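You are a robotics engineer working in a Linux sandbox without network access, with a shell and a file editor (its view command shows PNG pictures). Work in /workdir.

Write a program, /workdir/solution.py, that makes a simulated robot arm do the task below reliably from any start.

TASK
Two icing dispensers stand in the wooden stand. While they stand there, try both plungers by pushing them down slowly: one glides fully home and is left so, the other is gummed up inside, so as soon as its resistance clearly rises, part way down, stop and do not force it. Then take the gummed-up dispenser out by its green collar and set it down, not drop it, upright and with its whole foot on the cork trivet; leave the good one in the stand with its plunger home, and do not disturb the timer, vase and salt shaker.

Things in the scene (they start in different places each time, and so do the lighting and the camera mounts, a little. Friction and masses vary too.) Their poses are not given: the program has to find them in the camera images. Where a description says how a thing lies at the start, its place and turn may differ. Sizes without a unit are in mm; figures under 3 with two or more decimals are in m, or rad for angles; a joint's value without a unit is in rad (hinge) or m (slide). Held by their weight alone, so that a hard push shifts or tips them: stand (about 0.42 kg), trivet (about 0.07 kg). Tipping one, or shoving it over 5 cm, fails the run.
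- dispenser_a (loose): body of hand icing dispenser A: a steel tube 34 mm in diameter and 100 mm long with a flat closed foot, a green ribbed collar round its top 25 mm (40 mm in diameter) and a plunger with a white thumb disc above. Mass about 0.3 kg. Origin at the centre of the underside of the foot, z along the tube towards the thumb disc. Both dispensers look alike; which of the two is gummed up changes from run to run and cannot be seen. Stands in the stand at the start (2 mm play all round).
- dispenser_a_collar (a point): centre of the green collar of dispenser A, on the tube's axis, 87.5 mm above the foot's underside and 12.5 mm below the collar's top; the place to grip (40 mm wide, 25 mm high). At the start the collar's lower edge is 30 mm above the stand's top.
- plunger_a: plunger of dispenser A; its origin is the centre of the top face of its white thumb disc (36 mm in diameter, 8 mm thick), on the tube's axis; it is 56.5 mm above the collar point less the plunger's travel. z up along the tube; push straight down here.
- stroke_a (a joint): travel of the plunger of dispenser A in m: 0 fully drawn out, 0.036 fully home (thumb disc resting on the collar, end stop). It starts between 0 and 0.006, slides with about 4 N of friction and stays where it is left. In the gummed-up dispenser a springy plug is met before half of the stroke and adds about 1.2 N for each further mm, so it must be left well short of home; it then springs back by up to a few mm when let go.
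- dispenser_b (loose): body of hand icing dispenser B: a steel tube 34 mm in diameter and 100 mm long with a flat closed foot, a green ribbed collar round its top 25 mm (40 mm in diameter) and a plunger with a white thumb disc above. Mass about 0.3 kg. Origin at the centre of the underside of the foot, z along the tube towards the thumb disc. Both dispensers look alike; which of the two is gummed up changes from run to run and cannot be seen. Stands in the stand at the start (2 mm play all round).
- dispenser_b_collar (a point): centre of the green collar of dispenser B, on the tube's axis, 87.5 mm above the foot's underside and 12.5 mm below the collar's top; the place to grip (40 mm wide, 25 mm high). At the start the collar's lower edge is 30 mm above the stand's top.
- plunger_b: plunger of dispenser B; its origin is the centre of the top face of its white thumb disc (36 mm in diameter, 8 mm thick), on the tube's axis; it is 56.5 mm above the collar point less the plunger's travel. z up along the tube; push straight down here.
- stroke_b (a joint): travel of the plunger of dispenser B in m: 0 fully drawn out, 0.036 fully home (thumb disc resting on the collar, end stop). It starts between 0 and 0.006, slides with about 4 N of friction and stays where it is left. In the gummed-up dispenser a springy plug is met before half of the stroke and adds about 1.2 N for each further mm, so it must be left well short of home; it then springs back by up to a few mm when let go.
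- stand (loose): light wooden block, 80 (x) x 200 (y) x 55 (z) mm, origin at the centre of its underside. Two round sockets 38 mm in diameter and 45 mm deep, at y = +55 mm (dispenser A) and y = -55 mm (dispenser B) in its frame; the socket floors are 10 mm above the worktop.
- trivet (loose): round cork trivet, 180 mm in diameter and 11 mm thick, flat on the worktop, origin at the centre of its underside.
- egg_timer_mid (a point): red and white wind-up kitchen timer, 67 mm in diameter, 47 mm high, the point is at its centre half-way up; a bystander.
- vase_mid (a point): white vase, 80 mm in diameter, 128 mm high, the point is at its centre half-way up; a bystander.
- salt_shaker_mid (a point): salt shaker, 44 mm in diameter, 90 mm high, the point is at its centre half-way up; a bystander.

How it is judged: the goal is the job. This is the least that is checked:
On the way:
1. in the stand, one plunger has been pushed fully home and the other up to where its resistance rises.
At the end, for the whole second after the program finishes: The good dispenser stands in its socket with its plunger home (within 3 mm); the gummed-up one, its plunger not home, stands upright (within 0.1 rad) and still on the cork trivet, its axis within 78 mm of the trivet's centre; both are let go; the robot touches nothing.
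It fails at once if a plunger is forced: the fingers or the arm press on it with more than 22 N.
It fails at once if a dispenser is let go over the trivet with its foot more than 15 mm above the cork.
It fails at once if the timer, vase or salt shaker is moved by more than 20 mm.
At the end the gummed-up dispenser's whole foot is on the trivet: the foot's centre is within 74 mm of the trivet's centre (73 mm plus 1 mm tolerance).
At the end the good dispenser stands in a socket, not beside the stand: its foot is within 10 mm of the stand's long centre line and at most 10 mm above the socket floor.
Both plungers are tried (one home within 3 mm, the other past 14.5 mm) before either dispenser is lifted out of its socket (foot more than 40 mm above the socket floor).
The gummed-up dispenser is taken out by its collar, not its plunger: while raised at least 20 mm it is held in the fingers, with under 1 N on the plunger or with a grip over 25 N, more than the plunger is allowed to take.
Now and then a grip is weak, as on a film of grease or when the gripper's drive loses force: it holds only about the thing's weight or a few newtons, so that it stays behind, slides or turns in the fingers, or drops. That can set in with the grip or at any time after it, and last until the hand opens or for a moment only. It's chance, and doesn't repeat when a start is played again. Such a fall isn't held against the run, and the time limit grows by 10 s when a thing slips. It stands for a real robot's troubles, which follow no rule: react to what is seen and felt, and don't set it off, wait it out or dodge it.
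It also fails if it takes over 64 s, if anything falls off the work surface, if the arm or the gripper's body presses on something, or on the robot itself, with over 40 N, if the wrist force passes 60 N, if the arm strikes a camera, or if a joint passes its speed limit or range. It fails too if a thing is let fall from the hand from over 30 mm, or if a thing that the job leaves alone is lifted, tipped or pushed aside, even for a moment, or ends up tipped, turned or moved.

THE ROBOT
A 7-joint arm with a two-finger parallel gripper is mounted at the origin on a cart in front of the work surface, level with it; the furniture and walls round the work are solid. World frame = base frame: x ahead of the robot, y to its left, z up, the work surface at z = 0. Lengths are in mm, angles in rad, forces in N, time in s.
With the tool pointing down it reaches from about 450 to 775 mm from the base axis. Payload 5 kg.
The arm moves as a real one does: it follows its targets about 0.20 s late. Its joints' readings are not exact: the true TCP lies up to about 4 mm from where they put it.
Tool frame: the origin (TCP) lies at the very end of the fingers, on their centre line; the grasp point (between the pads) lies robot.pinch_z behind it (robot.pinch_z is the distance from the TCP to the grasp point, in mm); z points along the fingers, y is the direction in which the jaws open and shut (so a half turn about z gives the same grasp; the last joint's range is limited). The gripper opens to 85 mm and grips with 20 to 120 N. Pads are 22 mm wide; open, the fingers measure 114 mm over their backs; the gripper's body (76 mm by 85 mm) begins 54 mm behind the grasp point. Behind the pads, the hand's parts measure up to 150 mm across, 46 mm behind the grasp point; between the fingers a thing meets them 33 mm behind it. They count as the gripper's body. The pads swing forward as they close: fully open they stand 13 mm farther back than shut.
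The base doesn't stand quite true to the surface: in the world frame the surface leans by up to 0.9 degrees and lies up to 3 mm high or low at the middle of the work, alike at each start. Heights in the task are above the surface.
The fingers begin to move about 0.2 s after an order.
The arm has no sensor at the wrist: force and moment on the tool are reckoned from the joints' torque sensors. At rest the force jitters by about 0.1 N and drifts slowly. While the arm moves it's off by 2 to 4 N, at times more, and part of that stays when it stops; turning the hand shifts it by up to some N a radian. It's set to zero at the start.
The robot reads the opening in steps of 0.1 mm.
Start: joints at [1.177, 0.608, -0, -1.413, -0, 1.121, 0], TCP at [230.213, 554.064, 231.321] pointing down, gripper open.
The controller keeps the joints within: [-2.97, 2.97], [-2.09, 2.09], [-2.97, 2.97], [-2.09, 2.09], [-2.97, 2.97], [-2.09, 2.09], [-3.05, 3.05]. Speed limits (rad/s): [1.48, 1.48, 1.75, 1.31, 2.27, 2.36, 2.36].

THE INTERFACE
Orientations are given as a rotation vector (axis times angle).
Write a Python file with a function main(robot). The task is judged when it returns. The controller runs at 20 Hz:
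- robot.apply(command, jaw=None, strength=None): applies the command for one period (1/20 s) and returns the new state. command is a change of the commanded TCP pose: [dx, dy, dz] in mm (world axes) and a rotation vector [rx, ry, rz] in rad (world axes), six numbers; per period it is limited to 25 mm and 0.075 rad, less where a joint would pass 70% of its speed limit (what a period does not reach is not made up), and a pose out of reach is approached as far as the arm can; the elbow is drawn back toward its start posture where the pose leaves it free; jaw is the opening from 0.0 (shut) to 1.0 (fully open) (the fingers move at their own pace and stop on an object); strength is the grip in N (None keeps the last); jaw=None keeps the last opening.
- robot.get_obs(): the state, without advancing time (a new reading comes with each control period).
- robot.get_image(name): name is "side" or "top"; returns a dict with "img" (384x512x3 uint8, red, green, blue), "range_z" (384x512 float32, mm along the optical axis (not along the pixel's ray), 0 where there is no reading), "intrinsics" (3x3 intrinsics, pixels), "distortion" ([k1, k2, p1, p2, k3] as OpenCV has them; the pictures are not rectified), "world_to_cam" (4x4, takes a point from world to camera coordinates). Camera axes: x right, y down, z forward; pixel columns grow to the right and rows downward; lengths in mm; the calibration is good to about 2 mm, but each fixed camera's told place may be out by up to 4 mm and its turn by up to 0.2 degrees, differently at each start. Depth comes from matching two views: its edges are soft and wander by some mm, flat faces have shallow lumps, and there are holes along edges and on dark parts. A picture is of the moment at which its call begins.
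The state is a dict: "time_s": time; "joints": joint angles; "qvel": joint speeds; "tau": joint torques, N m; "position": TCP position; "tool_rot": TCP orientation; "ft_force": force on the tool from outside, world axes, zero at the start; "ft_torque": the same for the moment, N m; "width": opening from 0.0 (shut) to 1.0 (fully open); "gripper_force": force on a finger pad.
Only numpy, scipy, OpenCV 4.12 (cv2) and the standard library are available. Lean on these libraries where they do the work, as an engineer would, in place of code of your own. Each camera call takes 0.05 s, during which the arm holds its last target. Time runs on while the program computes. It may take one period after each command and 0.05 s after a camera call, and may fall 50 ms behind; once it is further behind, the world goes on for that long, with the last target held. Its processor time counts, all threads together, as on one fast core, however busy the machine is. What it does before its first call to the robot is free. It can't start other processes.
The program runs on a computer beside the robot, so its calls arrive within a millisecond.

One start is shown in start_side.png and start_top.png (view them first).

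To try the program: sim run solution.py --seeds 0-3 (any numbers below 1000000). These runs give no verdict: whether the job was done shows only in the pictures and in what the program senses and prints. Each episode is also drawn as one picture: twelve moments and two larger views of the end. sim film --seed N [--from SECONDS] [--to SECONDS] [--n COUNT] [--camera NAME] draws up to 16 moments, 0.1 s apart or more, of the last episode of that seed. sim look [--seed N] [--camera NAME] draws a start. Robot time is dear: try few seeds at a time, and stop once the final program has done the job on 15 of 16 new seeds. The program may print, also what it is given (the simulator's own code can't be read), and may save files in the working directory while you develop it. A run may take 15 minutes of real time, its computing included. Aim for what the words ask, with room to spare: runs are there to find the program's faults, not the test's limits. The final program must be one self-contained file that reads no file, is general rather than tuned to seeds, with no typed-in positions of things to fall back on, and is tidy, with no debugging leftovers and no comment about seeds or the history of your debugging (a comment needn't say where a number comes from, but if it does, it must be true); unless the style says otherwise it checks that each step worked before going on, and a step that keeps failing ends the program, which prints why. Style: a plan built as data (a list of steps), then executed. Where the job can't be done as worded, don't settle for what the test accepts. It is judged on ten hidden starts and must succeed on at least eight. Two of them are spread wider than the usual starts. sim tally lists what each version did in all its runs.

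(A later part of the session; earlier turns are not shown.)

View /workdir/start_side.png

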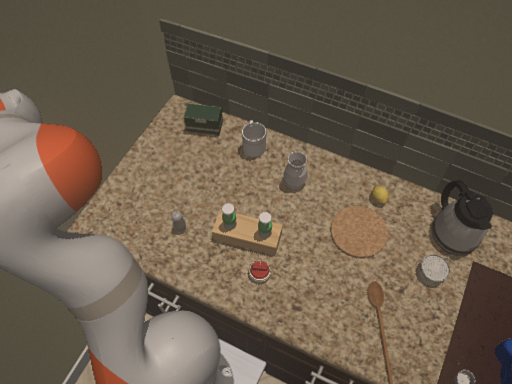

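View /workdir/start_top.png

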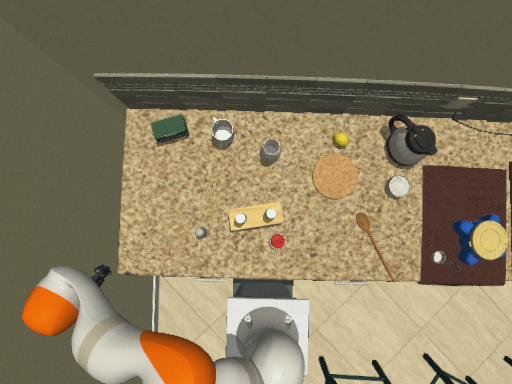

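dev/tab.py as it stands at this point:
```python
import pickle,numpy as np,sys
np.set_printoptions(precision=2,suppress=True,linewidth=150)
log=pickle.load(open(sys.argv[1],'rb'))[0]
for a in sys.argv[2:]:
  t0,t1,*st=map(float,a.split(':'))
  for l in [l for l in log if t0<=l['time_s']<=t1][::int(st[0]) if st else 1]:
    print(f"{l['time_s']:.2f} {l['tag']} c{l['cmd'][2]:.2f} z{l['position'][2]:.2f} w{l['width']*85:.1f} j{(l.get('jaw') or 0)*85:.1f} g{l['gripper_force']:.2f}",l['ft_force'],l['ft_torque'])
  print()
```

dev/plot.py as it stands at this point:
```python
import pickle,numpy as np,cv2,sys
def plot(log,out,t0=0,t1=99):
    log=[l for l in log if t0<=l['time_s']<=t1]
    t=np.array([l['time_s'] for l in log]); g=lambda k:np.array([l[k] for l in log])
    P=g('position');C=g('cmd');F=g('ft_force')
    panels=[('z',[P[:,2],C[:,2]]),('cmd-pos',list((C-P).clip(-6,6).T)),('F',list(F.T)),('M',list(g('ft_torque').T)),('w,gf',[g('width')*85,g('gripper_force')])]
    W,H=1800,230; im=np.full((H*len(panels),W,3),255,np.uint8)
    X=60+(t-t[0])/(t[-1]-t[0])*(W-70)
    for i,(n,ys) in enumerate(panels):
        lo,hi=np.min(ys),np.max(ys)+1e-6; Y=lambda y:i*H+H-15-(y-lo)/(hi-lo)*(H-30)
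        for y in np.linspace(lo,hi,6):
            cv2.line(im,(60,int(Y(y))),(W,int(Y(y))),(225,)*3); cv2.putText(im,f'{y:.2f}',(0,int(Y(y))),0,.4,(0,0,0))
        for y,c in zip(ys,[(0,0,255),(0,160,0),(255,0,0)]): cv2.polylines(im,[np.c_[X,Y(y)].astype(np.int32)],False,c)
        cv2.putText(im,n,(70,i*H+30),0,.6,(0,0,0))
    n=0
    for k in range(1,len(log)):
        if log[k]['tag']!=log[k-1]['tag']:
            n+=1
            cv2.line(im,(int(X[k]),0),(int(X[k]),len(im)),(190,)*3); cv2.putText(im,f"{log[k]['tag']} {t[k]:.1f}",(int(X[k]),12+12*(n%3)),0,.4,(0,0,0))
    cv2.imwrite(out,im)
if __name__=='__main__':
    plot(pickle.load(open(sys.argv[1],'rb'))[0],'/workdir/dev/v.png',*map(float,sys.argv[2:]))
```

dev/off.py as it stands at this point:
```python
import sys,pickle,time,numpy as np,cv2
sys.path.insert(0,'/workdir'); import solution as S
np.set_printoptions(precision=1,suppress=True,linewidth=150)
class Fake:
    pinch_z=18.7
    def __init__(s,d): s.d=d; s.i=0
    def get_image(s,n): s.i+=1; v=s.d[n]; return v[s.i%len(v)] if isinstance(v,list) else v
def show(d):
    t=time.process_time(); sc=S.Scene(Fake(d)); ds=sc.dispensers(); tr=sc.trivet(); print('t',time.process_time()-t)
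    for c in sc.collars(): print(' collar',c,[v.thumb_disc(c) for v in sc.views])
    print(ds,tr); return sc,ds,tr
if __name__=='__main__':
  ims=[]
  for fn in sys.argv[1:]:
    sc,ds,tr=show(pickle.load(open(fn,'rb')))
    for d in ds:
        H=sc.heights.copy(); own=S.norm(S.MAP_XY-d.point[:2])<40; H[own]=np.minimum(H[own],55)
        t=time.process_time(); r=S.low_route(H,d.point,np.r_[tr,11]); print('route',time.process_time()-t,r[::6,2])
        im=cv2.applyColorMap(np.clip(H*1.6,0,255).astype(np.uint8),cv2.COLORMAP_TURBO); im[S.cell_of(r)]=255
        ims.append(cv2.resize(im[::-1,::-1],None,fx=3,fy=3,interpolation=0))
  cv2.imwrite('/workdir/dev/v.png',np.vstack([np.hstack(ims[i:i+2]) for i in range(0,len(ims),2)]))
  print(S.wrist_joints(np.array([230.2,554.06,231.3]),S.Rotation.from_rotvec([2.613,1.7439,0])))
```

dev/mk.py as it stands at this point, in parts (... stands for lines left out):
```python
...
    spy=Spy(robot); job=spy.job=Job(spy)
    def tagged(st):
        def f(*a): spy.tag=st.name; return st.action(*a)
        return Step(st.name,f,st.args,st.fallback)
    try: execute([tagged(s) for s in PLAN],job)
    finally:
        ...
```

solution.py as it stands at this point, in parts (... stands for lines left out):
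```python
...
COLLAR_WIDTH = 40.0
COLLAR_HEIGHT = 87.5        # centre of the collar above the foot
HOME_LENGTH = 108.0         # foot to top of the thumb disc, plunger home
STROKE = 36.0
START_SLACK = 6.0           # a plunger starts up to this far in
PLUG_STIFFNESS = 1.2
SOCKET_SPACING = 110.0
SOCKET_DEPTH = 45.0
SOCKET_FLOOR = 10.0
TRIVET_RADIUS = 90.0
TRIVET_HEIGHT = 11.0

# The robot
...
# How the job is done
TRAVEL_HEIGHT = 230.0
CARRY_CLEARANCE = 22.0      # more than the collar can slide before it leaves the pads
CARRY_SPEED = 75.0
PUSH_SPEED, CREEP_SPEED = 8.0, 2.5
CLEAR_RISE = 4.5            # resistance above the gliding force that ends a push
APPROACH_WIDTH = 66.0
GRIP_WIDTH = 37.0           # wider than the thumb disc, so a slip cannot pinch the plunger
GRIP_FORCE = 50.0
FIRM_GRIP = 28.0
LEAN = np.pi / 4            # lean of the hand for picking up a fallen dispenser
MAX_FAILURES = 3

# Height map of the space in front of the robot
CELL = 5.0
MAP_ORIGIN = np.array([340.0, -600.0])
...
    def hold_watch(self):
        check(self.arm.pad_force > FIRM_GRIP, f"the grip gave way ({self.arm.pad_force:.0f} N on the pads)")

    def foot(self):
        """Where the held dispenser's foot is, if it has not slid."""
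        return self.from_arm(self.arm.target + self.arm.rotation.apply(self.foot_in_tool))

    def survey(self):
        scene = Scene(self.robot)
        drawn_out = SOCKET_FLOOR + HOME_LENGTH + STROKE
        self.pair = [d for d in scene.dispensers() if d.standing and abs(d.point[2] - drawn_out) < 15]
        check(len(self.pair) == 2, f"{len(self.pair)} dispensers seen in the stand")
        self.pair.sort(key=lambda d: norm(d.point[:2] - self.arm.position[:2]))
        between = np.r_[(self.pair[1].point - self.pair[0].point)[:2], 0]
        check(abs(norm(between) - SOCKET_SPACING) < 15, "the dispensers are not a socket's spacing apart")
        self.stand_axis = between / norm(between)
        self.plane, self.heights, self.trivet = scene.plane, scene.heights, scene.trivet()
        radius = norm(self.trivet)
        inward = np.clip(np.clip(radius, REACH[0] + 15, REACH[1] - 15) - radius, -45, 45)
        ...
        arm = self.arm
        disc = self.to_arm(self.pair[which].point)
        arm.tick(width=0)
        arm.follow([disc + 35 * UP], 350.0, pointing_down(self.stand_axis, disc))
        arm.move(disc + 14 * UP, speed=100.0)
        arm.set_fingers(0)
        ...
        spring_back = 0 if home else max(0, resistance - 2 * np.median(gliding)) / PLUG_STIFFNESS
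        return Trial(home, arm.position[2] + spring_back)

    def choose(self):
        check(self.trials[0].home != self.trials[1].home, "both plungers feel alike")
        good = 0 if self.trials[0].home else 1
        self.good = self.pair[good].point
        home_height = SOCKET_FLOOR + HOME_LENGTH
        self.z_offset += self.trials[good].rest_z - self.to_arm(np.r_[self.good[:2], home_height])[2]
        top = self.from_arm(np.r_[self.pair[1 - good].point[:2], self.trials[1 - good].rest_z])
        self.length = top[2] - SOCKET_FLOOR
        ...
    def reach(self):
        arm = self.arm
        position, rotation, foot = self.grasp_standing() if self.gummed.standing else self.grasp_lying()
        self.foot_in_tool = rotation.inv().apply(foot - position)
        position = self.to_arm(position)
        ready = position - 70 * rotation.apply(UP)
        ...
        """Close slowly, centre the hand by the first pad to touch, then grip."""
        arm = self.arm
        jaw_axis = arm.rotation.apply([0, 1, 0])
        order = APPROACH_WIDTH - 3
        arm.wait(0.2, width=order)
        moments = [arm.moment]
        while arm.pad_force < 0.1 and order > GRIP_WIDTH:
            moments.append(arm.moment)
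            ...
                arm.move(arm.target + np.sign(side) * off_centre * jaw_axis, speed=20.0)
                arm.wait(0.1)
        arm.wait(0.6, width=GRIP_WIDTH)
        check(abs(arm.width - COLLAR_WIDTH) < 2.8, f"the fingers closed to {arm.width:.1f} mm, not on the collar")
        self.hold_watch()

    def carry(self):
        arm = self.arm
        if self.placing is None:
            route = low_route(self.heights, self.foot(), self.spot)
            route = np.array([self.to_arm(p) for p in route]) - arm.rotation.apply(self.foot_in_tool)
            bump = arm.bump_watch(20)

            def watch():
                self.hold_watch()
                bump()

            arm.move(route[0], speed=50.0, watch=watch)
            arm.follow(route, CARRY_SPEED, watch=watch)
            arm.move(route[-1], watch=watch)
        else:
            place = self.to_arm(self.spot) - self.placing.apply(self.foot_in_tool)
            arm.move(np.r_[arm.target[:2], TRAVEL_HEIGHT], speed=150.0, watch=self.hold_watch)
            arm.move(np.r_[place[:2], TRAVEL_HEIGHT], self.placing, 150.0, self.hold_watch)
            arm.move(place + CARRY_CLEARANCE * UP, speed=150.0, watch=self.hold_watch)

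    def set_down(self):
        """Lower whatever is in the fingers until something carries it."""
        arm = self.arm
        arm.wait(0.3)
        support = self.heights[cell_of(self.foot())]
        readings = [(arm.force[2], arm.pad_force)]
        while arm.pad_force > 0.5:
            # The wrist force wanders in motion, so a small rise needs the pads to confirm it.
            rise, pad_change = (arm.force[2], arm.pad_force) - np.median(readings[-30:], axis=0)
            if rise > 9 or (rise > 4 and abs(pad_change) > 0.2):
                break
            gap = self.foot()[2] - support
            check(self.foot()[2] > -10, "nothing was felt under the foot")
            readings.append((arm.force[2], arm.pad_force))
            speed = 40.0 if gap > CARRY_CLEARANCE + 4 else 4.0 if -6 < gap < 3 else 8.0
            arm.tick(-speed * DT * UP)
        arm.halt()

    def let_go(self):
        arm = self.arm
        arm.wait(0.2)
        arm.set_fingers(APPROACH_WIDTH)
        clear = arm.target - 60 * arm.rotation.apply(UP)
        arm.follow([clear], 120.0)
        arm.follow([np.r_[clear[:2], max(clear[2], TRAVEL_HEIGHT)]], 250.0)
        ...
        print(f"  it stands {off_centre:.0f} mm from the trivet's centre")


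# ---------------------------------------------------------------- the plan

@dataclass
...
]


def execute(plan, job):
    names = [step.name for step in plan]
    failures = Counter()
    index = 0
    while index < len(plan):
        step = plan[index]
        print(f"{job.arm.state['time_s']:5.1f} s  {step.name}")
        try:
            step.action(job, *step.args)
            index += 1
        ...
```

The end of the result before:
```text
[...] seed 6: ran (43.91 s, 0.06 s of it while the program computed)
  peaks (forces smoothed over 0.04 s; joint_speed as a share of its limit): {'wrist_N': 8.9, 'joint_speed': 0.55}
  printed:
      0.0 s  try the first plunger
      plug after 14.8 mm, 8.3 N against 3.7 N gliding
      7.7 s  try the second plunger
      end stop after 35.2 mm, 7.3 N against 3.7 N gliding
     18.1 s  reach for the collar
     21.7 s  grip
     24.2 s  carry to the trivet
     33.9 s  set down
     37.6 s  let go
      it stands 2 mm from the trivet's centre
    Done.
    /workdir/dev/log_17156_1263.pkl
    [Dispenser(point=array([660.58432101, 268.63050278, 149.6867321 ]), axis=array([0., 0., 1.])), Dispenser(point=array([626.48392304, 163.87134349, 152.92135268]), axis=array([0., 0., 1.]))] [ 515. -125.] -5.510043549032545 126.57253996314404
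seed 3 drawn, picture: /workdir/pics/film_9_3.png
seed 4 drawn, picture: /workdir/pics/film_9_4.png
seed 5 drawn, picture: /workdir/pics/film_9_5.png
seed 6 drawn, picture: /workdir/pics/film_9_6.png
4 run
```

```bash
cd /workdir/dev; python3 tab.py log_17185_1261.pkl 20:21.5; python3 plot.py log_17157_1266.pkl 16
```

View /workdir/dev/v.png

View /workdir/pics/film_9_5.png

```text
20.02 grip c88.69 z88.69 w46.5 j43.5 g0.00 [0.53 2.32 0.48] [ 0.32 -0.07 -0.05]
20.07 grip c88.69 z88.68 w45.8 j42.8 g0.00 [0.54 2.28 0.44] [ 0.31 -0.07 -0.06]
20.12 grip c88.69 z88.70 w45.0 j42.0 g0.00 [0.42 2.31 0.19] [ 0.33 -0.06 -0.08]
20.18 grip c88.69 z88.70 w44.3 j41.2 g0.00 [0.7  2.25 0.38] [ 0.34 -0.06 -0.06]
20.23 grip c88.69 z88.68 w43.6 j40.5 g0.00 [0.66 2.2  0.34] [ 0.32 -0.06 -0.06]
20.27 grip c88.69 z88.68 w42.8 j39.8 g0.00 [0.54 2.35 0.53] [ 0.33 -0.06 -0.07]
20.32 grip c88.69 z88.70 w42.1 j39.0 g0.33 [0.93 1.66 0.86] [ 0.18 -0.13 -0.04]
20.38 grip c88.69 z88.70 w41.3 j37.0 g0.09 [0.83 1.94 0.27] [ 0.29 -0.1  -0.06]
20.43 grip c88.69 z88.70 w40.6 j37.0 g0.08 [1.22 2.15 0.4 ] [ 0.33 -0.15 -0.06]
20.48 grip c88.69 z88.70 w39.8 j37.0 g1.87 [1.59 2.22 1.38] [ 0.22 -0.23 -0.06]
20.52 grip c88.69 z88.77 w39.3 j37.0 g13.45 [1.44 1.31 3.08] [ 0.07 -0.2  -0.07]
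20.57 grip c88.69 z88.95 w38.2 j37.0 g49.23 [1.37 0.5  8.41] [-0.12 -0.17 -0.01]
20.62 grip c88.69 z88.93 w38.2 j37.0 g49.24 [1.37 0.25 8.58] [-0.15 -0.19 -0.03]
20.68 grip c88.69 z88.93 w38.2 j37.0 g49.24 [1.24 0.35 8.59] [-0.14 -0.2  -0.04]
20.73 grip c88.69 z88.94 w38.2 j37.0 g49.24 [1.29 0.28 8.48] [-0.15 -0.19 -0.03]
20.77 grip c88.69 z88.86 w38.1 j37.0 g50.83 [1.41 0.28 6.09] [-0.14 -0.26 -0.02]
20.82 grip c88.69 z88.79 w39.2 j37.0 g16.80 [1.16 1.55 1.32] [ 0.11 -0.15 -0.04]
20.88 grip c88.69 z88.72 w39.4 j37.0 g8.40 [1.54 1.47 1.74] [ 0.1  -0.21 -0.01]
20.93 grip c88.69 z88.71 w39.4 j37.0 g7.86 [1.44 1.41 1.83] [ 0.13 -0.18 -0.04]
20.98 let go c88.69 z88.72 w39.4 j0.0 g7.77 [1.14 1.3  1.78] [ 0.12 -0.17 -0.04]
21.02 let go c88.69 z88.70 w39.4 j0.0 g7.75 [1.11 1.52 1.8 ] [ 0.13 -0.17 -0.04]
21.07 let go c88.69 z88.72 w39.4 j0.0 g7.75 [1.31 1.56 1.7 ] [ 0.13 -0.16 -0.05]
21.12 let go c88.69 z88.72 w39.4 j0.0 g7.74 [1.13 1.52 1.99] [ 0.12 -0.15 -0.04]
21.18 let go c88.69 z88.71 w39.4 j66.0 g7.74 [1.23 1.69 2.11] [ 0.12 -0.16 -0.04]
21.23 let go c88.69 z88.71 w39.4 j66.0 g7.74 [1.35 1.39 2.04] [ 0.09 -0.17 -0.05]
21.27 let go c88.69 z88.72 w39.4 j66.0 g7.74 [1.04 1.59 2.09] [ 0.12 -0.15 -0.04]
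21.32 let go c88.69 z88.70 w39.4 j66.0 g7.74 [1.28 1.24 1.98] [ 0.12 -0.17 -0.05]
21.38 let go c88.69 z88.70 w45.4 j66.0 g0.00 [0.62 2.23 1.33] [ 0.29 -0.08 -0.05]
21.43 let go c88.69 z88.69 w52.6 j66.0 g0.00 [0.87 2.41 1.2 ] [ 0.3  -0.11 -0.04]
21.48 let go c88.69 z88.70 w59.9 j66.0 g0.00 [1.16 2.3  1.26] [ 0.29 -0.12 -0.03]
```

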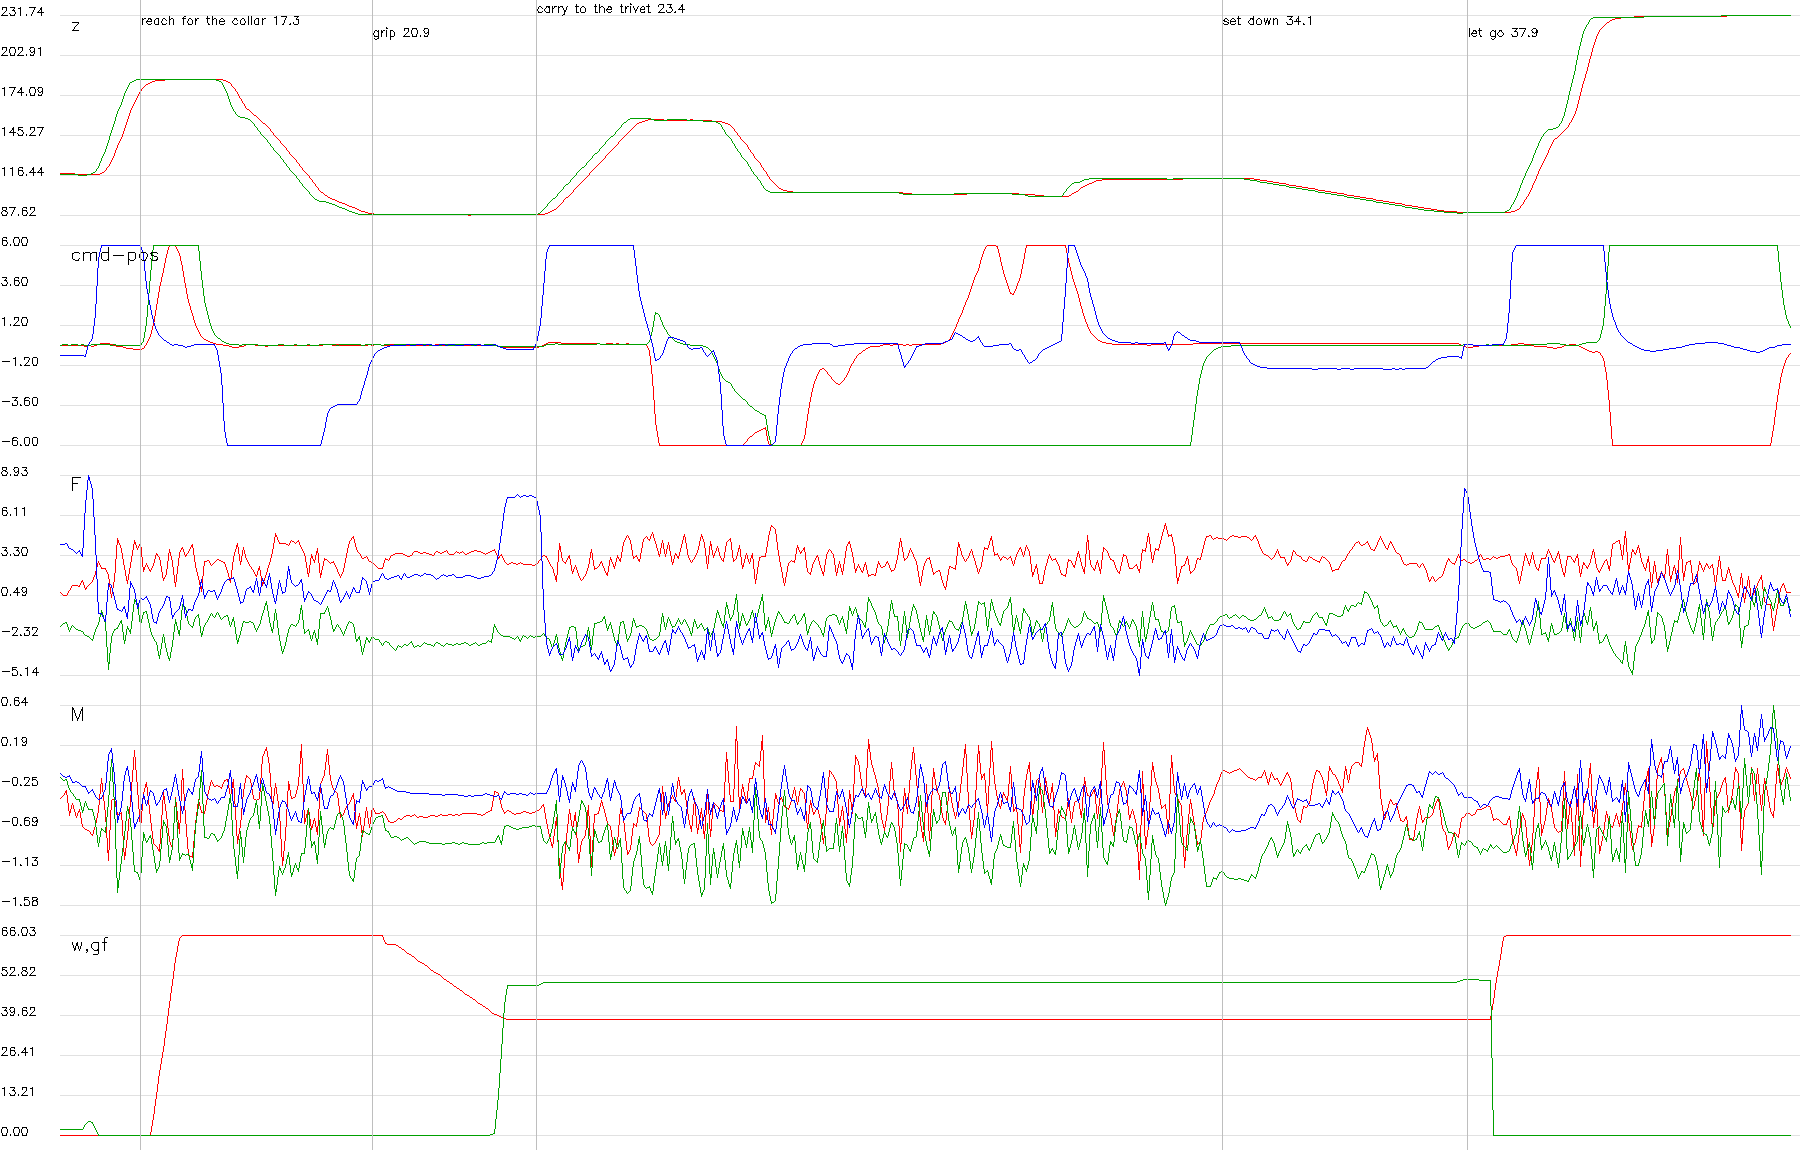

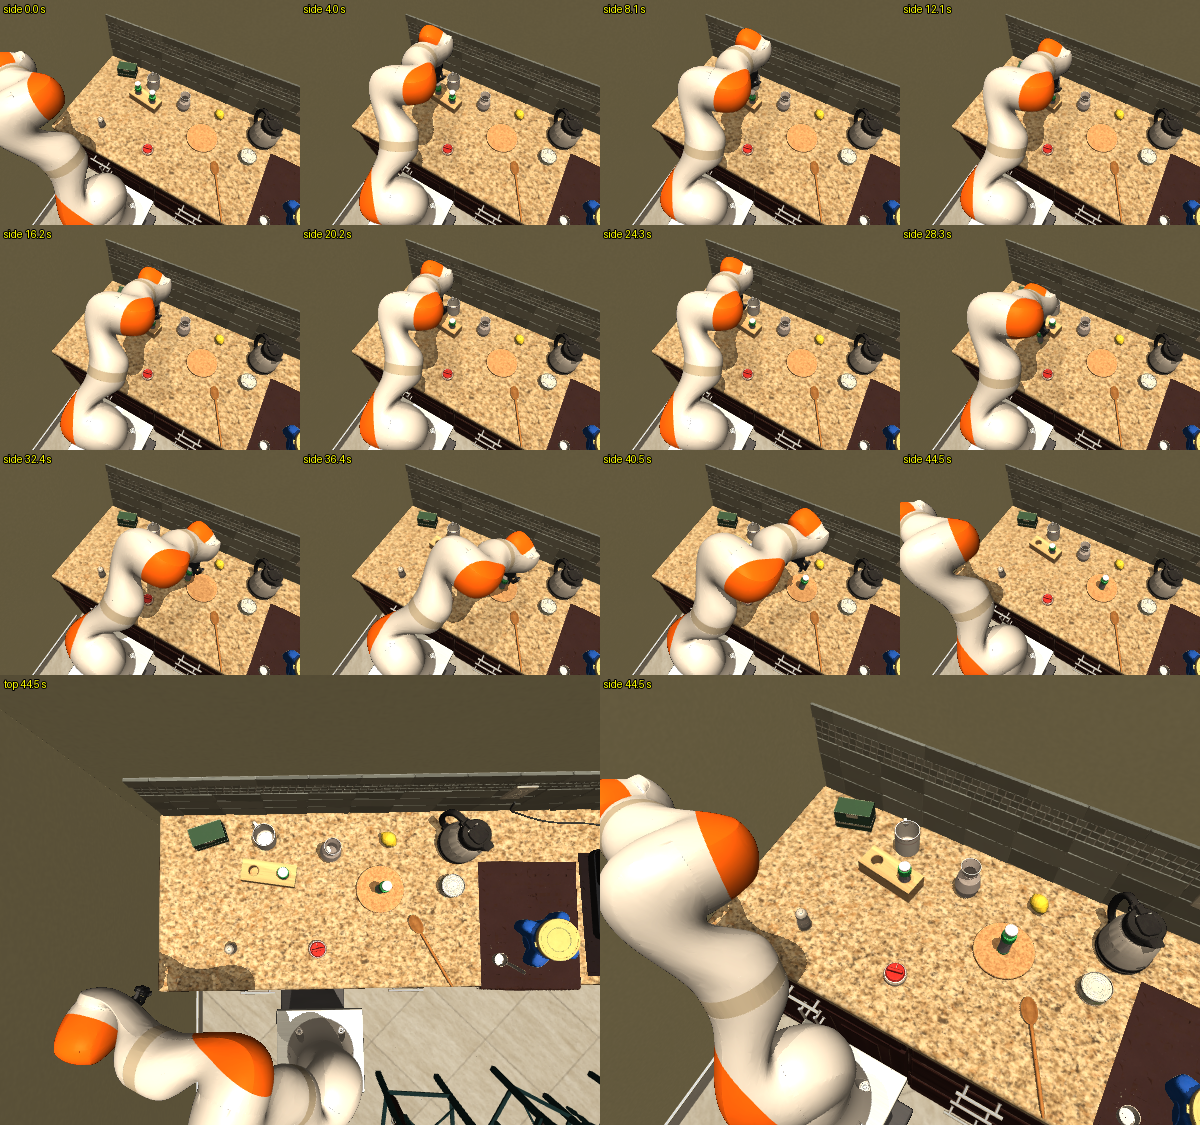

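```bash
cd /workdir; cat > dev/ed2.py <<'E'
p='/workdir/solution.py'; s=open(p).read()
def rep(a,b):
    global s
    assert s.count(a)==1,a
    s=s.replace(a,b)
def between(a,b,new):
    global s
    i=s.index(a); j=s.index(b,i); s=s[:i]+new+s[j:]
rep('''STROKE = 36.0
START_SLACK = 6.0           # a plunger starts up to this far in
''','''STROKE = 36.0
MAX_GLIDING = 5.0           # a free plunger takes no more force than this
''')
rep('''SOCKET_FLOOR = 10.0
''','''SOCKET_FLOOR = 10.0
HOME_HEIGHT = SOCKET_FLOOR + HOME_LENGTH
''')
rep('CARRY_SPEED = 75.0','CARRY_SPEED = 95.0')
rep('''CLEAR_RISE =''','''CREEP_ZONE = 4.0            # the last of the stroke, crept through because the end stop is hard
CLEAR_RISE =''')
rep('''MAX_FAILURES = 3
''','''MAX_FAILURES = 3
TIME_LIMIT = 64.0
''')
between('    def survey(self):','        check(len(self.pair) == 2','''    def look(self):
        """Get the arm out of the cameras' way and take in the scene."""
        arm = self.arm
        if norm(arm.target - self.park[0]) > 5:
            arm.follow([np.r_[arm.target[:2], max(arm.target[2], TRAVEL_HEIGHT - 30)]], 250.0)
            arm.move(*self.park, speed=450.0)
        scene = Scene(self.robot)
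        self.heights = scene.heights
        return scene

    def survey(self):
        scene = self.look()
        self.pair = [d for d in scene.dispensers() if d.standing and -6 < d.point[2] - HOME_HEIGHT < STROKE + 6]
''')
rep("self.plane, self.heights, self.trivet = scene.plane, scene.heights, scene.trivet()","self.plane, self.trivet = scene.plane, scene.trivet()")
between('        arm.follow([disc + 35 * UP]','    def choose','''        above = self.to_arm(np.r_[disc[:2], HOME_HEIGHT + STROKE + 25])
        arm.follow([above], 400.0, pointing_down(self.stand_axis, disc))
        arm.move(disc + 13 * UP, speed=100.0)
        arm.set_fingers(0)
        try:
            self.trials[which] = self.push(disc[2], self.pair[which].point[2] - HOME_HEIGHT)
        finally:
            arm.halt()
            arm.follow([above], 150.0)

    def push(self, disc_z, to_home):
        """Push on a disc that the cameras put at disc_z, with to_home of its stroke left."""
        arm = self.arm
        wrist_rest = arm.force[2]

        def descend(speed):
            # The two pads share the load. Their reading is steady in motion, unlike
            # the wrist's, which serves as a second guard.
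            arm.tick(-speed * DT * UP)
            check(arm.force[2] - wrist_rest < 15, "the hand ran into something")
            return 2 * arm.pad_force

        while descend(1.5 * PUSH_SPEED if to_home > 2 * CREEP_ZONE else CREEP_SPEED) < 1.5:
            check(arm.position[2] > disc_z - 12, "the fingertips did not meet the thumb disc")
        touch_z = arm.position[2]
        felt = []
        while True:
            near_home = touch_z - arm.target[2] > to_home - CREEP_ZONE
            felt.append(descend(CREEP_SPEED if near_home else PUSH_SPEED))
            travel, gliding = touch_z - arm.position[2], min(np.median(felt), MAX_GLIDING)
            check(travel < to_home + 5, "the plunger has no end stop; the fingers may have slid off")
            if felt[-1] > gliding + (CLEAR_RISE / 2 if near_home else CLEAR_RISE):
                break
        print(f"  {'end stop' if near_home else 'plug'} after {travel:.1f} of {to_home:.1f} mm, "
              f"{felt[-1]:.1f} N against {gliding:.1f} N gliding")
        spring_back = 0 if near_home else max(0, felt[-1] - 2 * gliding) / PLUG_STIFFNESS
        return Trial(near_home, arm.position[2] + spring_back)

''')
rep('''        home_height = SOCKET_FLOOR + HOME_LENGTH
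''','')
rep('home_height]','HOME_HEIGHT]')
between('        self.foot_in_tool = rotation','    def grip','''        self.origin, self.foot_in_tool = foot, rotation.inv().apply(foot - position)
        position = self.to_arm(position)
        ready = position - 70 * rotation.apply(UP)
        arm.tick(width=APPROACH_WIDTH)
        arm.move(np.r_[ready[:2], max(ready[2], arm.target[2])], rotation, 400.0)
        arm.set_fingers(APPROACH_WIDTH)
        watch = arm.bump_watch(9)
        arm.follow([ready, position - 8 * rotation.apply(UP)], 100.0, watch=watch)
        arm.move(position, speed=25.0, watch=watch)

''')
rep('''        order = APPROACH_WIDTH - 3
        arm.wait(0.2, width=order)
''','''        order = APPROACH_WIDTH - 5
        arm.set_fingers(order)
''')
rep('''not on the collar")
        self.hold_watch()
''','''not on the collar")
''')
between('    def carry(self):','        readings = [(','''    def carry(self):
        arm = self.arm
        bump = arm.bump_watch(20)

        def watch():
            self.hold_watch()
            bump()

        if self.placing is None:
            self.route = low_route(self.heights, self.foot(), self.spot)
            route = self.hand_at(self.route)
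            arm.move(route[0], speed=55.0, watch=watch)
            arm.follow(route, CARRY_SPEED, watch=watch)
            arm.move(route[-1], watch=watch)
        else:
            place = self.to_arm(self.spot) - self.placing.apply(self.foot_in_tool)
            arm.follow([np.r_[arm.target[:2], TRAVEL_HEIGHT]], 150.0, watch=watch)
            arm.move(np.r_[place[:2], TRAVEL_HEIGHT], self.placing, 200.0, self.hold_watch)
            arm.move(place + CARRY_CLEARANCE * UP, speed=150.0, watch=self.hold_watch)

    def still_over_origin(self):
        shift = self.foot() - self.origin
        return norm(shift[:2]) < 3 and shift[2] < SOCKET_DEPTH

    def find_footing(self):
        """A carry that was cut short goes on to the next level ground, if the thing is still held."""
        arm = self.arm
        if self.placing is not None or arm.pad_force < 0.5 or self.still_over_origin():
            return
        ahead = self.route[norm(self.route - self.foot()).argmin():]
        relief = cv2.morphologyEx(self.heights, cv2.MORPH_GRADIENT, round_kernel(25))[cell_of(ahead)]
        level = (relief < 8) & (norm((ahead - self.origin)[:, :2]) > COLLAR_WIDTH)
        level[-1] = True
        if not level[0]:
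            arm.follow(self.hand_at(ahead[:level.argmax() + 1]), CARRY_SPEED,
                       watch=lambda: check(arm.pad_force > 0.5, "the dispenser has left the fingers"))

    def set_down(self):
        """Lower whatever is in the fingers until something carries it."""
        arm = self.arm
        support = self.origin[2] if self.still_over_origin() else self.heights[cell_of(self.foot())]
        arm.tick()
''')
rep('''    def foot(self):''','''    def hand_at(self, feet):
        """TCP positions that put the held dispenser's foot at these points."""
        return np.array([self.to_arm(foot) for foot in feet]) - self.arm.rotation.apply(self.foot_in_tool)

    def foot(self):''')
rep("speed = 40.0 if gap > CARRY_CLEARANCE + 4 else 4.0 if -6 < gap < 3 else 8.0","speed = 35.0 if gap > CARRY_CLEARANCE + 4 else 4.0 if -6 < gap < 3 else 9.0")
between("        clear = arm.target - 60","# ---------------------------------------------------------------- the plan",'''        arm.follow([arm.target - 70 * arm.rotation.apply(UP)], 130.0)

    def look_again(self):
        self.seen = self.look().dispensers()
        others = [d for d in self.seen if norm(d.point[:2] - self.good[:2]) > COLLAR_WIDTH - 10]
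        check(len(others) == 1, f"{len(others)} dispensers are to be seen besides the good one")
        self.gummed = others[0]

    def confirm_gummed(self):
        check(self.gummed.standing, "the gummed-up dispenser lies on its side")
        off_centre = norm(self.gummed.point[:2] - self.trivet)
        foot_height = self.gummed.point[2] - self.length
        check(off_centre < 62 and abs(foot_height - TRIVET_HEIGHT) < 6,
              "the gummed-up dispenser does not stand on the trivet")
        print(f"  it stands {off_centre:.0f} mm from the trivet's centre")

    def confirm_good(self):
        good = [d for d in self.seen if d is not self.gummed and d.standing]
        check(len(good) == 1 and abs(good[0].point[2] - HOME_HEIGHT) < 4,
              "the good dispenser is not seen in its socket with its plunger home")
        print(f"  its disc is {good[0].point[2] - HOME_HEIGHT:+.1f} mm from home, "
              f"{norm(good[0].point[:2] - self.good[:2]):.0f} mm from where it started")


''')
between('''

PLAN = [''','def execute','''    latest: float = np.inf              # there is no time to begin it after this


PLAN = [
    Step("survey", Job.survey),
    Step("try the first plunger", Job.try_plunger, (0,), fallback="survey"),
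    Step("try the second plunger", Job.try_plunger, (1,), fallback="survey"),
    Step("tell them apart", Job.choose, fallback="survey"),
    Step("reach for the collar", Job.reach, fallback="let go"),
    Step("grip", Job.grip, fallback="let go"),
    Step("check the grip", Job.hold_watch, fallback="grip"),
    Step("carry to the trivet", Job.carry, fallback="find a footing"),
    Step("find a footing", Job.find_footing, fallback="let go"),
    Step("set down", Job.set_down, fallback="let go"),
    Step("let go", Job.let_go),
    Step("look again", Job.look_again, latest=TIME_LIMIT - 6),
    Step("confirm the gummed-up one", Job.confirm_gummed, fallback="reach for the collar"),
    Step("confirm the good one", Job.confirm_good, fallback="look again"),
]


''')
rep('''        print(f"{job.arm.state['time_s']:5.1f} s  {step.name}")
''','''        now = job.robot.get_obs()["time_s"]
        if now > step.latest:
            print(f"Stopping: no time is left to {step.name}, so the result is unconfirmed.")
            return
        print(f"{now:5.1f} s  {step.name}")
''')
open(p,'w').write(s)
E
python3 dev/ed2.py; sed -i 's/Step(st.name,f,st.args,st.fallback)/Step(st.name,f,st.args,st.fallback,st.latest)/' dev/mk.py
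cat > dev/inj_drop.py <<'E'
def INJECT(s,jaw):
    # open the fingers once as the foot passes the stand's edge
    j=s.job
    if s.tag.startswith('carry') and not hasattr(s,'done'):
        p=j.from_arm(j.arm.position); 
        if norm((p-j.origin)[:2])>26: s.done=1; return 55/85
    return jaw
E
python3 dev/mk.py dev/inj_drop.py; sim run dev/logged.py --seeds 7-8
```

```text
seed 7: ran (36.66 s, 0.16 s of it while the program computed)
  peaks (forces smoothed over 0.04 s; joint_speed as a share of its limit): {'wrist_N': 8.89, 'joint_speed': 0.37}
  printed:
      0.0 s  survey
      0.4 s  try the first plunger
      plug after 14.8 of 32.9 mm, 8.2 N against 3.6 N gliding
      7.4 s  try the second plunger
      end stop after 32.9 of 34.3 mm, 7.1 N against 3.6 N gliding
     16.0 s  tell them apart
     16.0 s  reach for the collar
     18.8 s  grip
     21.1 s  check the grip
     21.1 s  carry to the trivet
      failed: the grip gave way (0 N on the pads)
     23.6 s  find a footing
     23.6 s  set down
     23.7 s  let go
     25.0 s  look again
     29.6 s  confirm the gummed-up one
      failed: the gummed-up dispenser lies on its side
     29.6 s  reach for the collar
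      failed: the fallen dispenser lies where the arm cannot right it
     29.6 s  let go
     30.6 s  look again
     32.3 s  confirm the gummed-up one
      failed: the gummed-up dispenser lies on its side
     32.3 s  reach for the collar
      failed: the fallen dispenser lies where the arm cannot right it
     32.3 s  let go
     33.3 s  look again
      failed: 3 dispensers are to be seen besides the good one
     35.0 s  look again
     35.3 s  confirm the gummed-up one
      failed: the gummed-up dispenser lies on its side
    Giving up: 'confirm the gummed-up one' keeps failing: the gummed-up dispenser lies on its side
    /workdir/dev/log_17466_1377.pkl
    [Dispenser(point=array([644.88364463, 143.61853609, 150.89266875]), axis=array([0., 0., 1.])), Dispenser(point=array([611.36531429,  38.56585857, 152.2873819 ]), axis=array([0., 0., 1.]))] [ 535. -130.] -2.3843237636517216 126.570919924827
seed 8: ran (55.15 s, 0.15 s of it while the program computed)
  peaks (forces smoothed over 0.04 s; joint_speed as a share of its limit): {'wrist_N': 11.45, 'joint_speed': 0.55}
  printed:
      0.0 s  survey
      0.4 s  try the first plunger
      end stop after 34.7 of 33.0 mm, 9.1 N against 3.6 N gliding
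     10.6 s  try the second plunger
      plug after 15.8 of 33.7 mm, 8.4 N against 3.6 N gliding
     16.1 s  tell them apart
     16.1 s  reach for the collar
     18.5 s  grip
      centring the hand by -1.9 mm
     21.4 s  check the grip
     21.4 s  carry to the trivet
      failed: the grip gave way (0 N on the pads)
     23.9 s  find a footing
     23.9 s  set down
     24.0 s  let go
     25.3 s  look again
     28.1 s  confirm the gummed-up one
      failed: the gummed-up dispenser lies on its side
     28.1 s  reach for the collar
     35.1 s  grip
     37.5 s  check the grip
     37.5 s  carry to the trivet
     43.0 s  find a footing
     43.0 s  set down
     46.2 s  let go
     47.6 s  look again
     53.8 s  confirm the gummed-up one
      it stands 7 mm from the trivet's centre
     53.8 s  confirm the good one
      its disc is -1.1 mm from home, 1 mm from where it started
    Done.
    /workdir/dev/log_17513_1378.pkl
    [Dispenser(point=array([495.49528829, 246.31696566, 150.95231733]), axis=array([0., 0., 1.])), Dispenser(point=array([536.94779484, 144.11927922, 151.71744836]), axis=array([0., 0., 1.]))] [ 520. -225.] -3.1264831108768902 126.77081973004374
seed 7 drawn, picture: /workdir/pics/film_11_7.png
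seed 8 drawn, picture: /workdir/pics/film_11_8.png
2 run
```

View /workdir/pics/film_11_7.png

View /workdir/pics/film_11_8.png

```bash
cd /workdir/dev; cat > off2.py <<'E'
from off import *
def scenes(fn):
    log,pics=pickle.load(open(fn,'rb'))
    for i in range(0,len(pics),6):
        yield {'top':[f for n,f in pics[i:i+3]],'side':[f for n,f in pics[i+3:i+6]]}
if __name__=='__main__':
  for fn in sys.argv[1:]:
    for d in scenes(fn): show(d); print()
E
python3 off2.py log_17466_1377.pkl log_17513_1378.pkl; python3 plot.py log_17513_1378.pkl 20
```

View /workdir/dev/v.png

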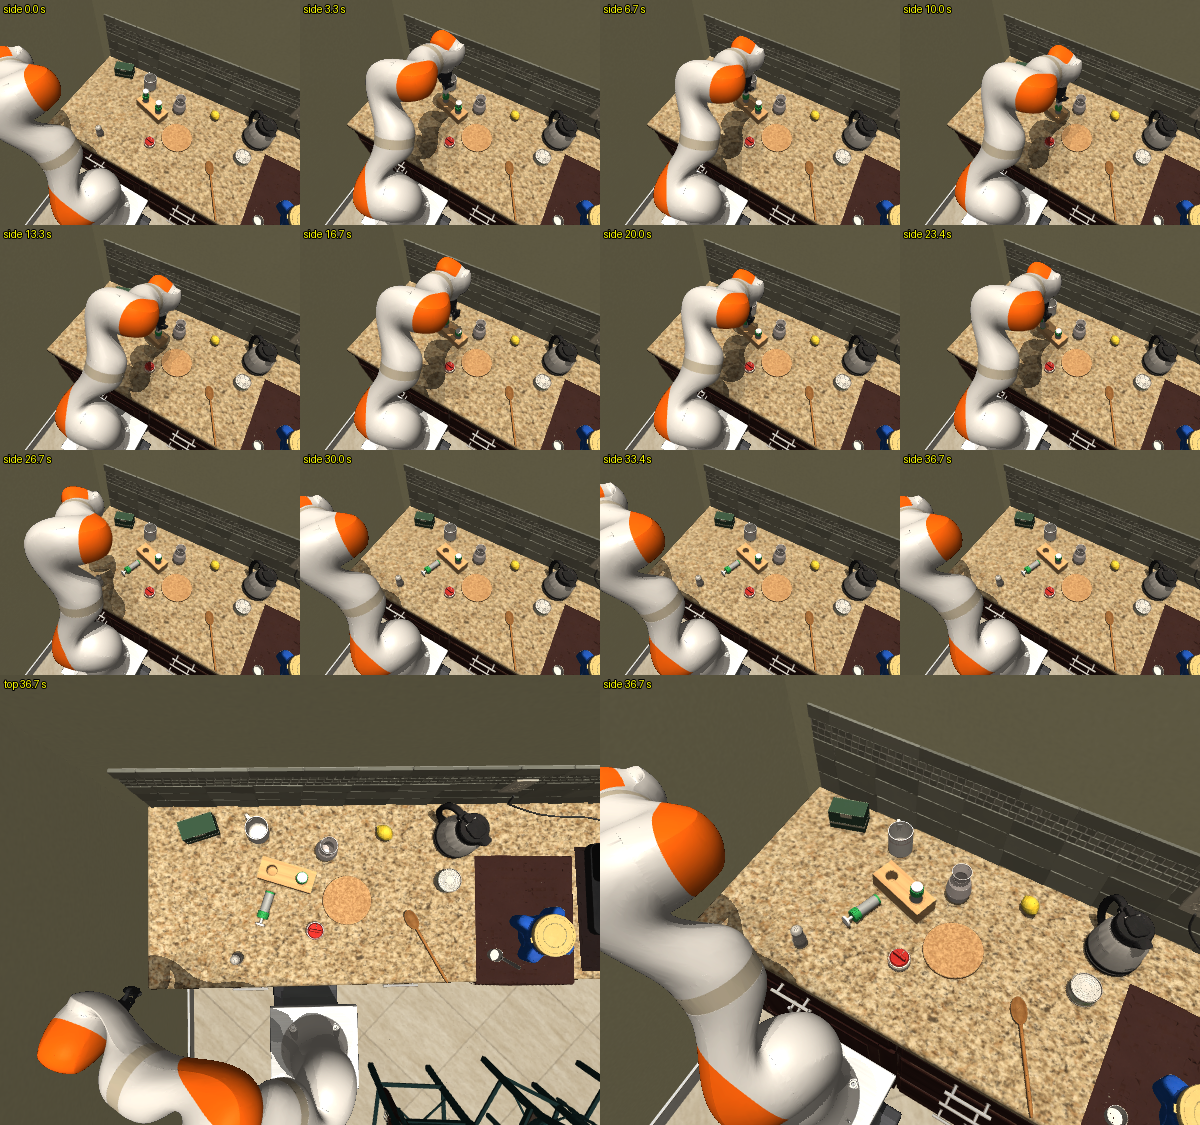

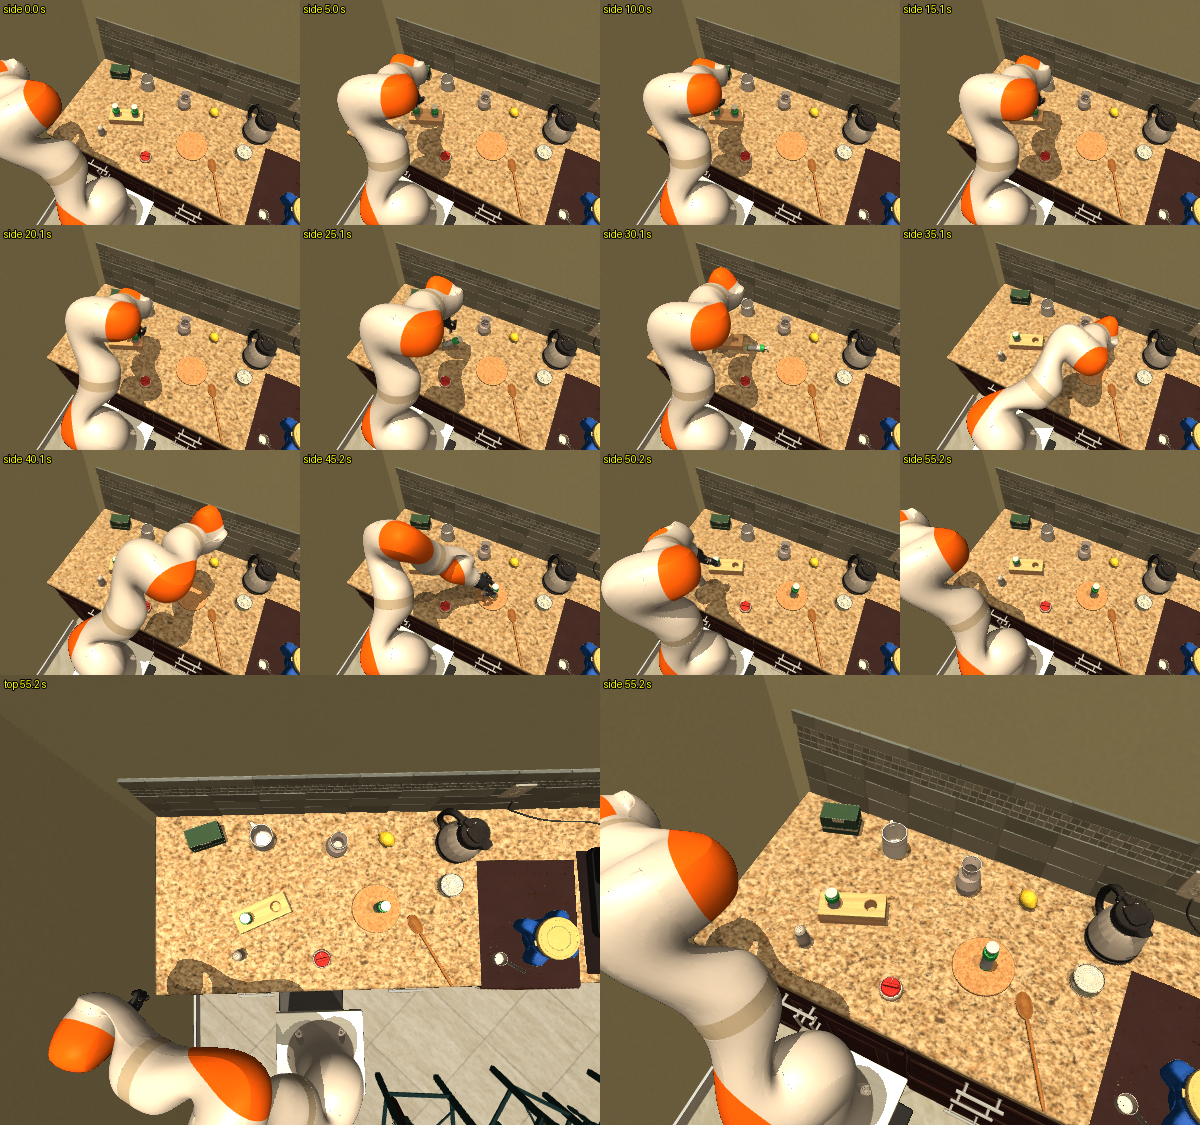

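```text
t 1.2061404740000001
 collar [598.2  36.7 107.6] [array([613. ,  37.7, 152.3]), array([609.7,  39.5, 152.3])]
 collar [633.5 138.2 104.9] [array([645.6, 142.9, 151. ]), array([644. , 144.2, 150.8])]
[Dispenser(point=array([611.4,  38.6, 152.3]), axis=array([0., 0., 1.])), Dispenser(point=array([644.8, 143.5, 150.9]), axis=array([0., 0., 1.]))] [ 535. -130.]

t 1.04662428
 collar [486.  174.8  34.4] [None, None]
 collar [596.1  35.7 102.6] [array([612.8,  37.7, 118.4]), array([609.4,  38.7, 120.3])]
[Dispenser(point=array([488.8, 177.5,  19.3]), axis=array([-0.9,  0.4, -0. ])), Dispenser(point=array([611.1,  38.2, 119.3]), axis=array([0., 0., 1.]))] [ 535. -130.]

t 0.9837539670000002
 collar [486.4 174.6  34.5] [None, None]
 collar [596.7  33.5 103.8] [array([612.7,  37.7, 118.9]), array([609.9,  38.9, 119.5])]
[Dispenser(point=array([489.1, 177.1,  18.8]), axis=array([-0.9,  0.3, -0. ])), Dispenser(point=array([611.3,  38.3, 119.2]), axis=array([0., 0., 1.]))] [ 535. -130.]

t 0.7438111310000002
 collar [485.5 174.6  35.1] [None, None]
 collar [569.6 151.4  24. ] [array([547.1, 158. ,  35. ]), None]
 collar [595.6  35.8 103.6] [array([612.5,  37.6, 119.4]), array([610.1,  39.2, 118.7])]
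[Dispenser(point=array([489.5, 178. ,  19.2]), axis=array([-0.9,  0.4, -0. ])), Dispenser(point=array([547.1, 158. ,  35. ]), axis=array([0., 0., 1.])), Dispenser(point=array([611.3,  38.4, 119.1]), axis=array([0., 0., 1.]))] [ 535. -130.]

t 0.8517381129999997
 collar [485.6 174.7  34.1] [None, None]
 collar [596.6  35.5 103.6] [array([612.7,  37.7, 119.4]), array([609.2,  38.7, 120.2])]
[Dispenser(point=array([488.8, 177.3,  19.1]), axis=array([-0.9,  0.3, -0. ])), Dispenser(point=array([610.9,  38.2, 119.8]), axis=array([0., 0., 1.]))] [ 535. -130.]

t 0.7787563219999996
 collar [488.4 234.9 109.3] [array([494.6, 249.5, 150.5]), array([496.4, 243.1, 151.4])]
 collar [528.1 135.9 108.6] [array([536.5, 146.9, 150.5]), array([537.4, 141.3, 152.9])]
[Dispenser(point=array([495.5, 246.3, 151. ]), axis=array([0., 0., 1.])), Dispenser(point=array([536.9, 144.1, 151.7]), axis=array([0., 0., 1.]))] [ 520. -225.]

t 0.8237943119999995
 collar [482.5 233.6 105.3] [array([494.1, 249.4, 116.3]), array([495.4, 243.2, 117.6])]
 collar [536.6  61.   28. ] [None, None]
 collar [568.7 -16.6  34.9] [None, None]
[Dispenser(point=array([494.7, 246.3, 117. ]), axis=array([0., 0., 1.])), Dispenser(point=array([571.6, -12.3,  19.3]), axis=array([ 0.4, -0.9, -0. ]))] [ 520. -225.]

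t 0.8831474389999983
 collar [483.7 232.9 106.6] [array([494.1, 249.4, 116.2]), array([495.5, 243. , 117.5])]
 collar [ 514.8 -223.   107.1] [array([ 521.9, -227.6,  136.9]), array([ 524.1, -234.3,  138.2])]
[Dispenser(point=array([494.8, 246.2, 116.9]), axis=array([0., 0., 1.])), Dispenser(point=array([ 523. , -231. ,  137.6]), axis=array([0., 0., 1.]))] [ 520. -225.]
```

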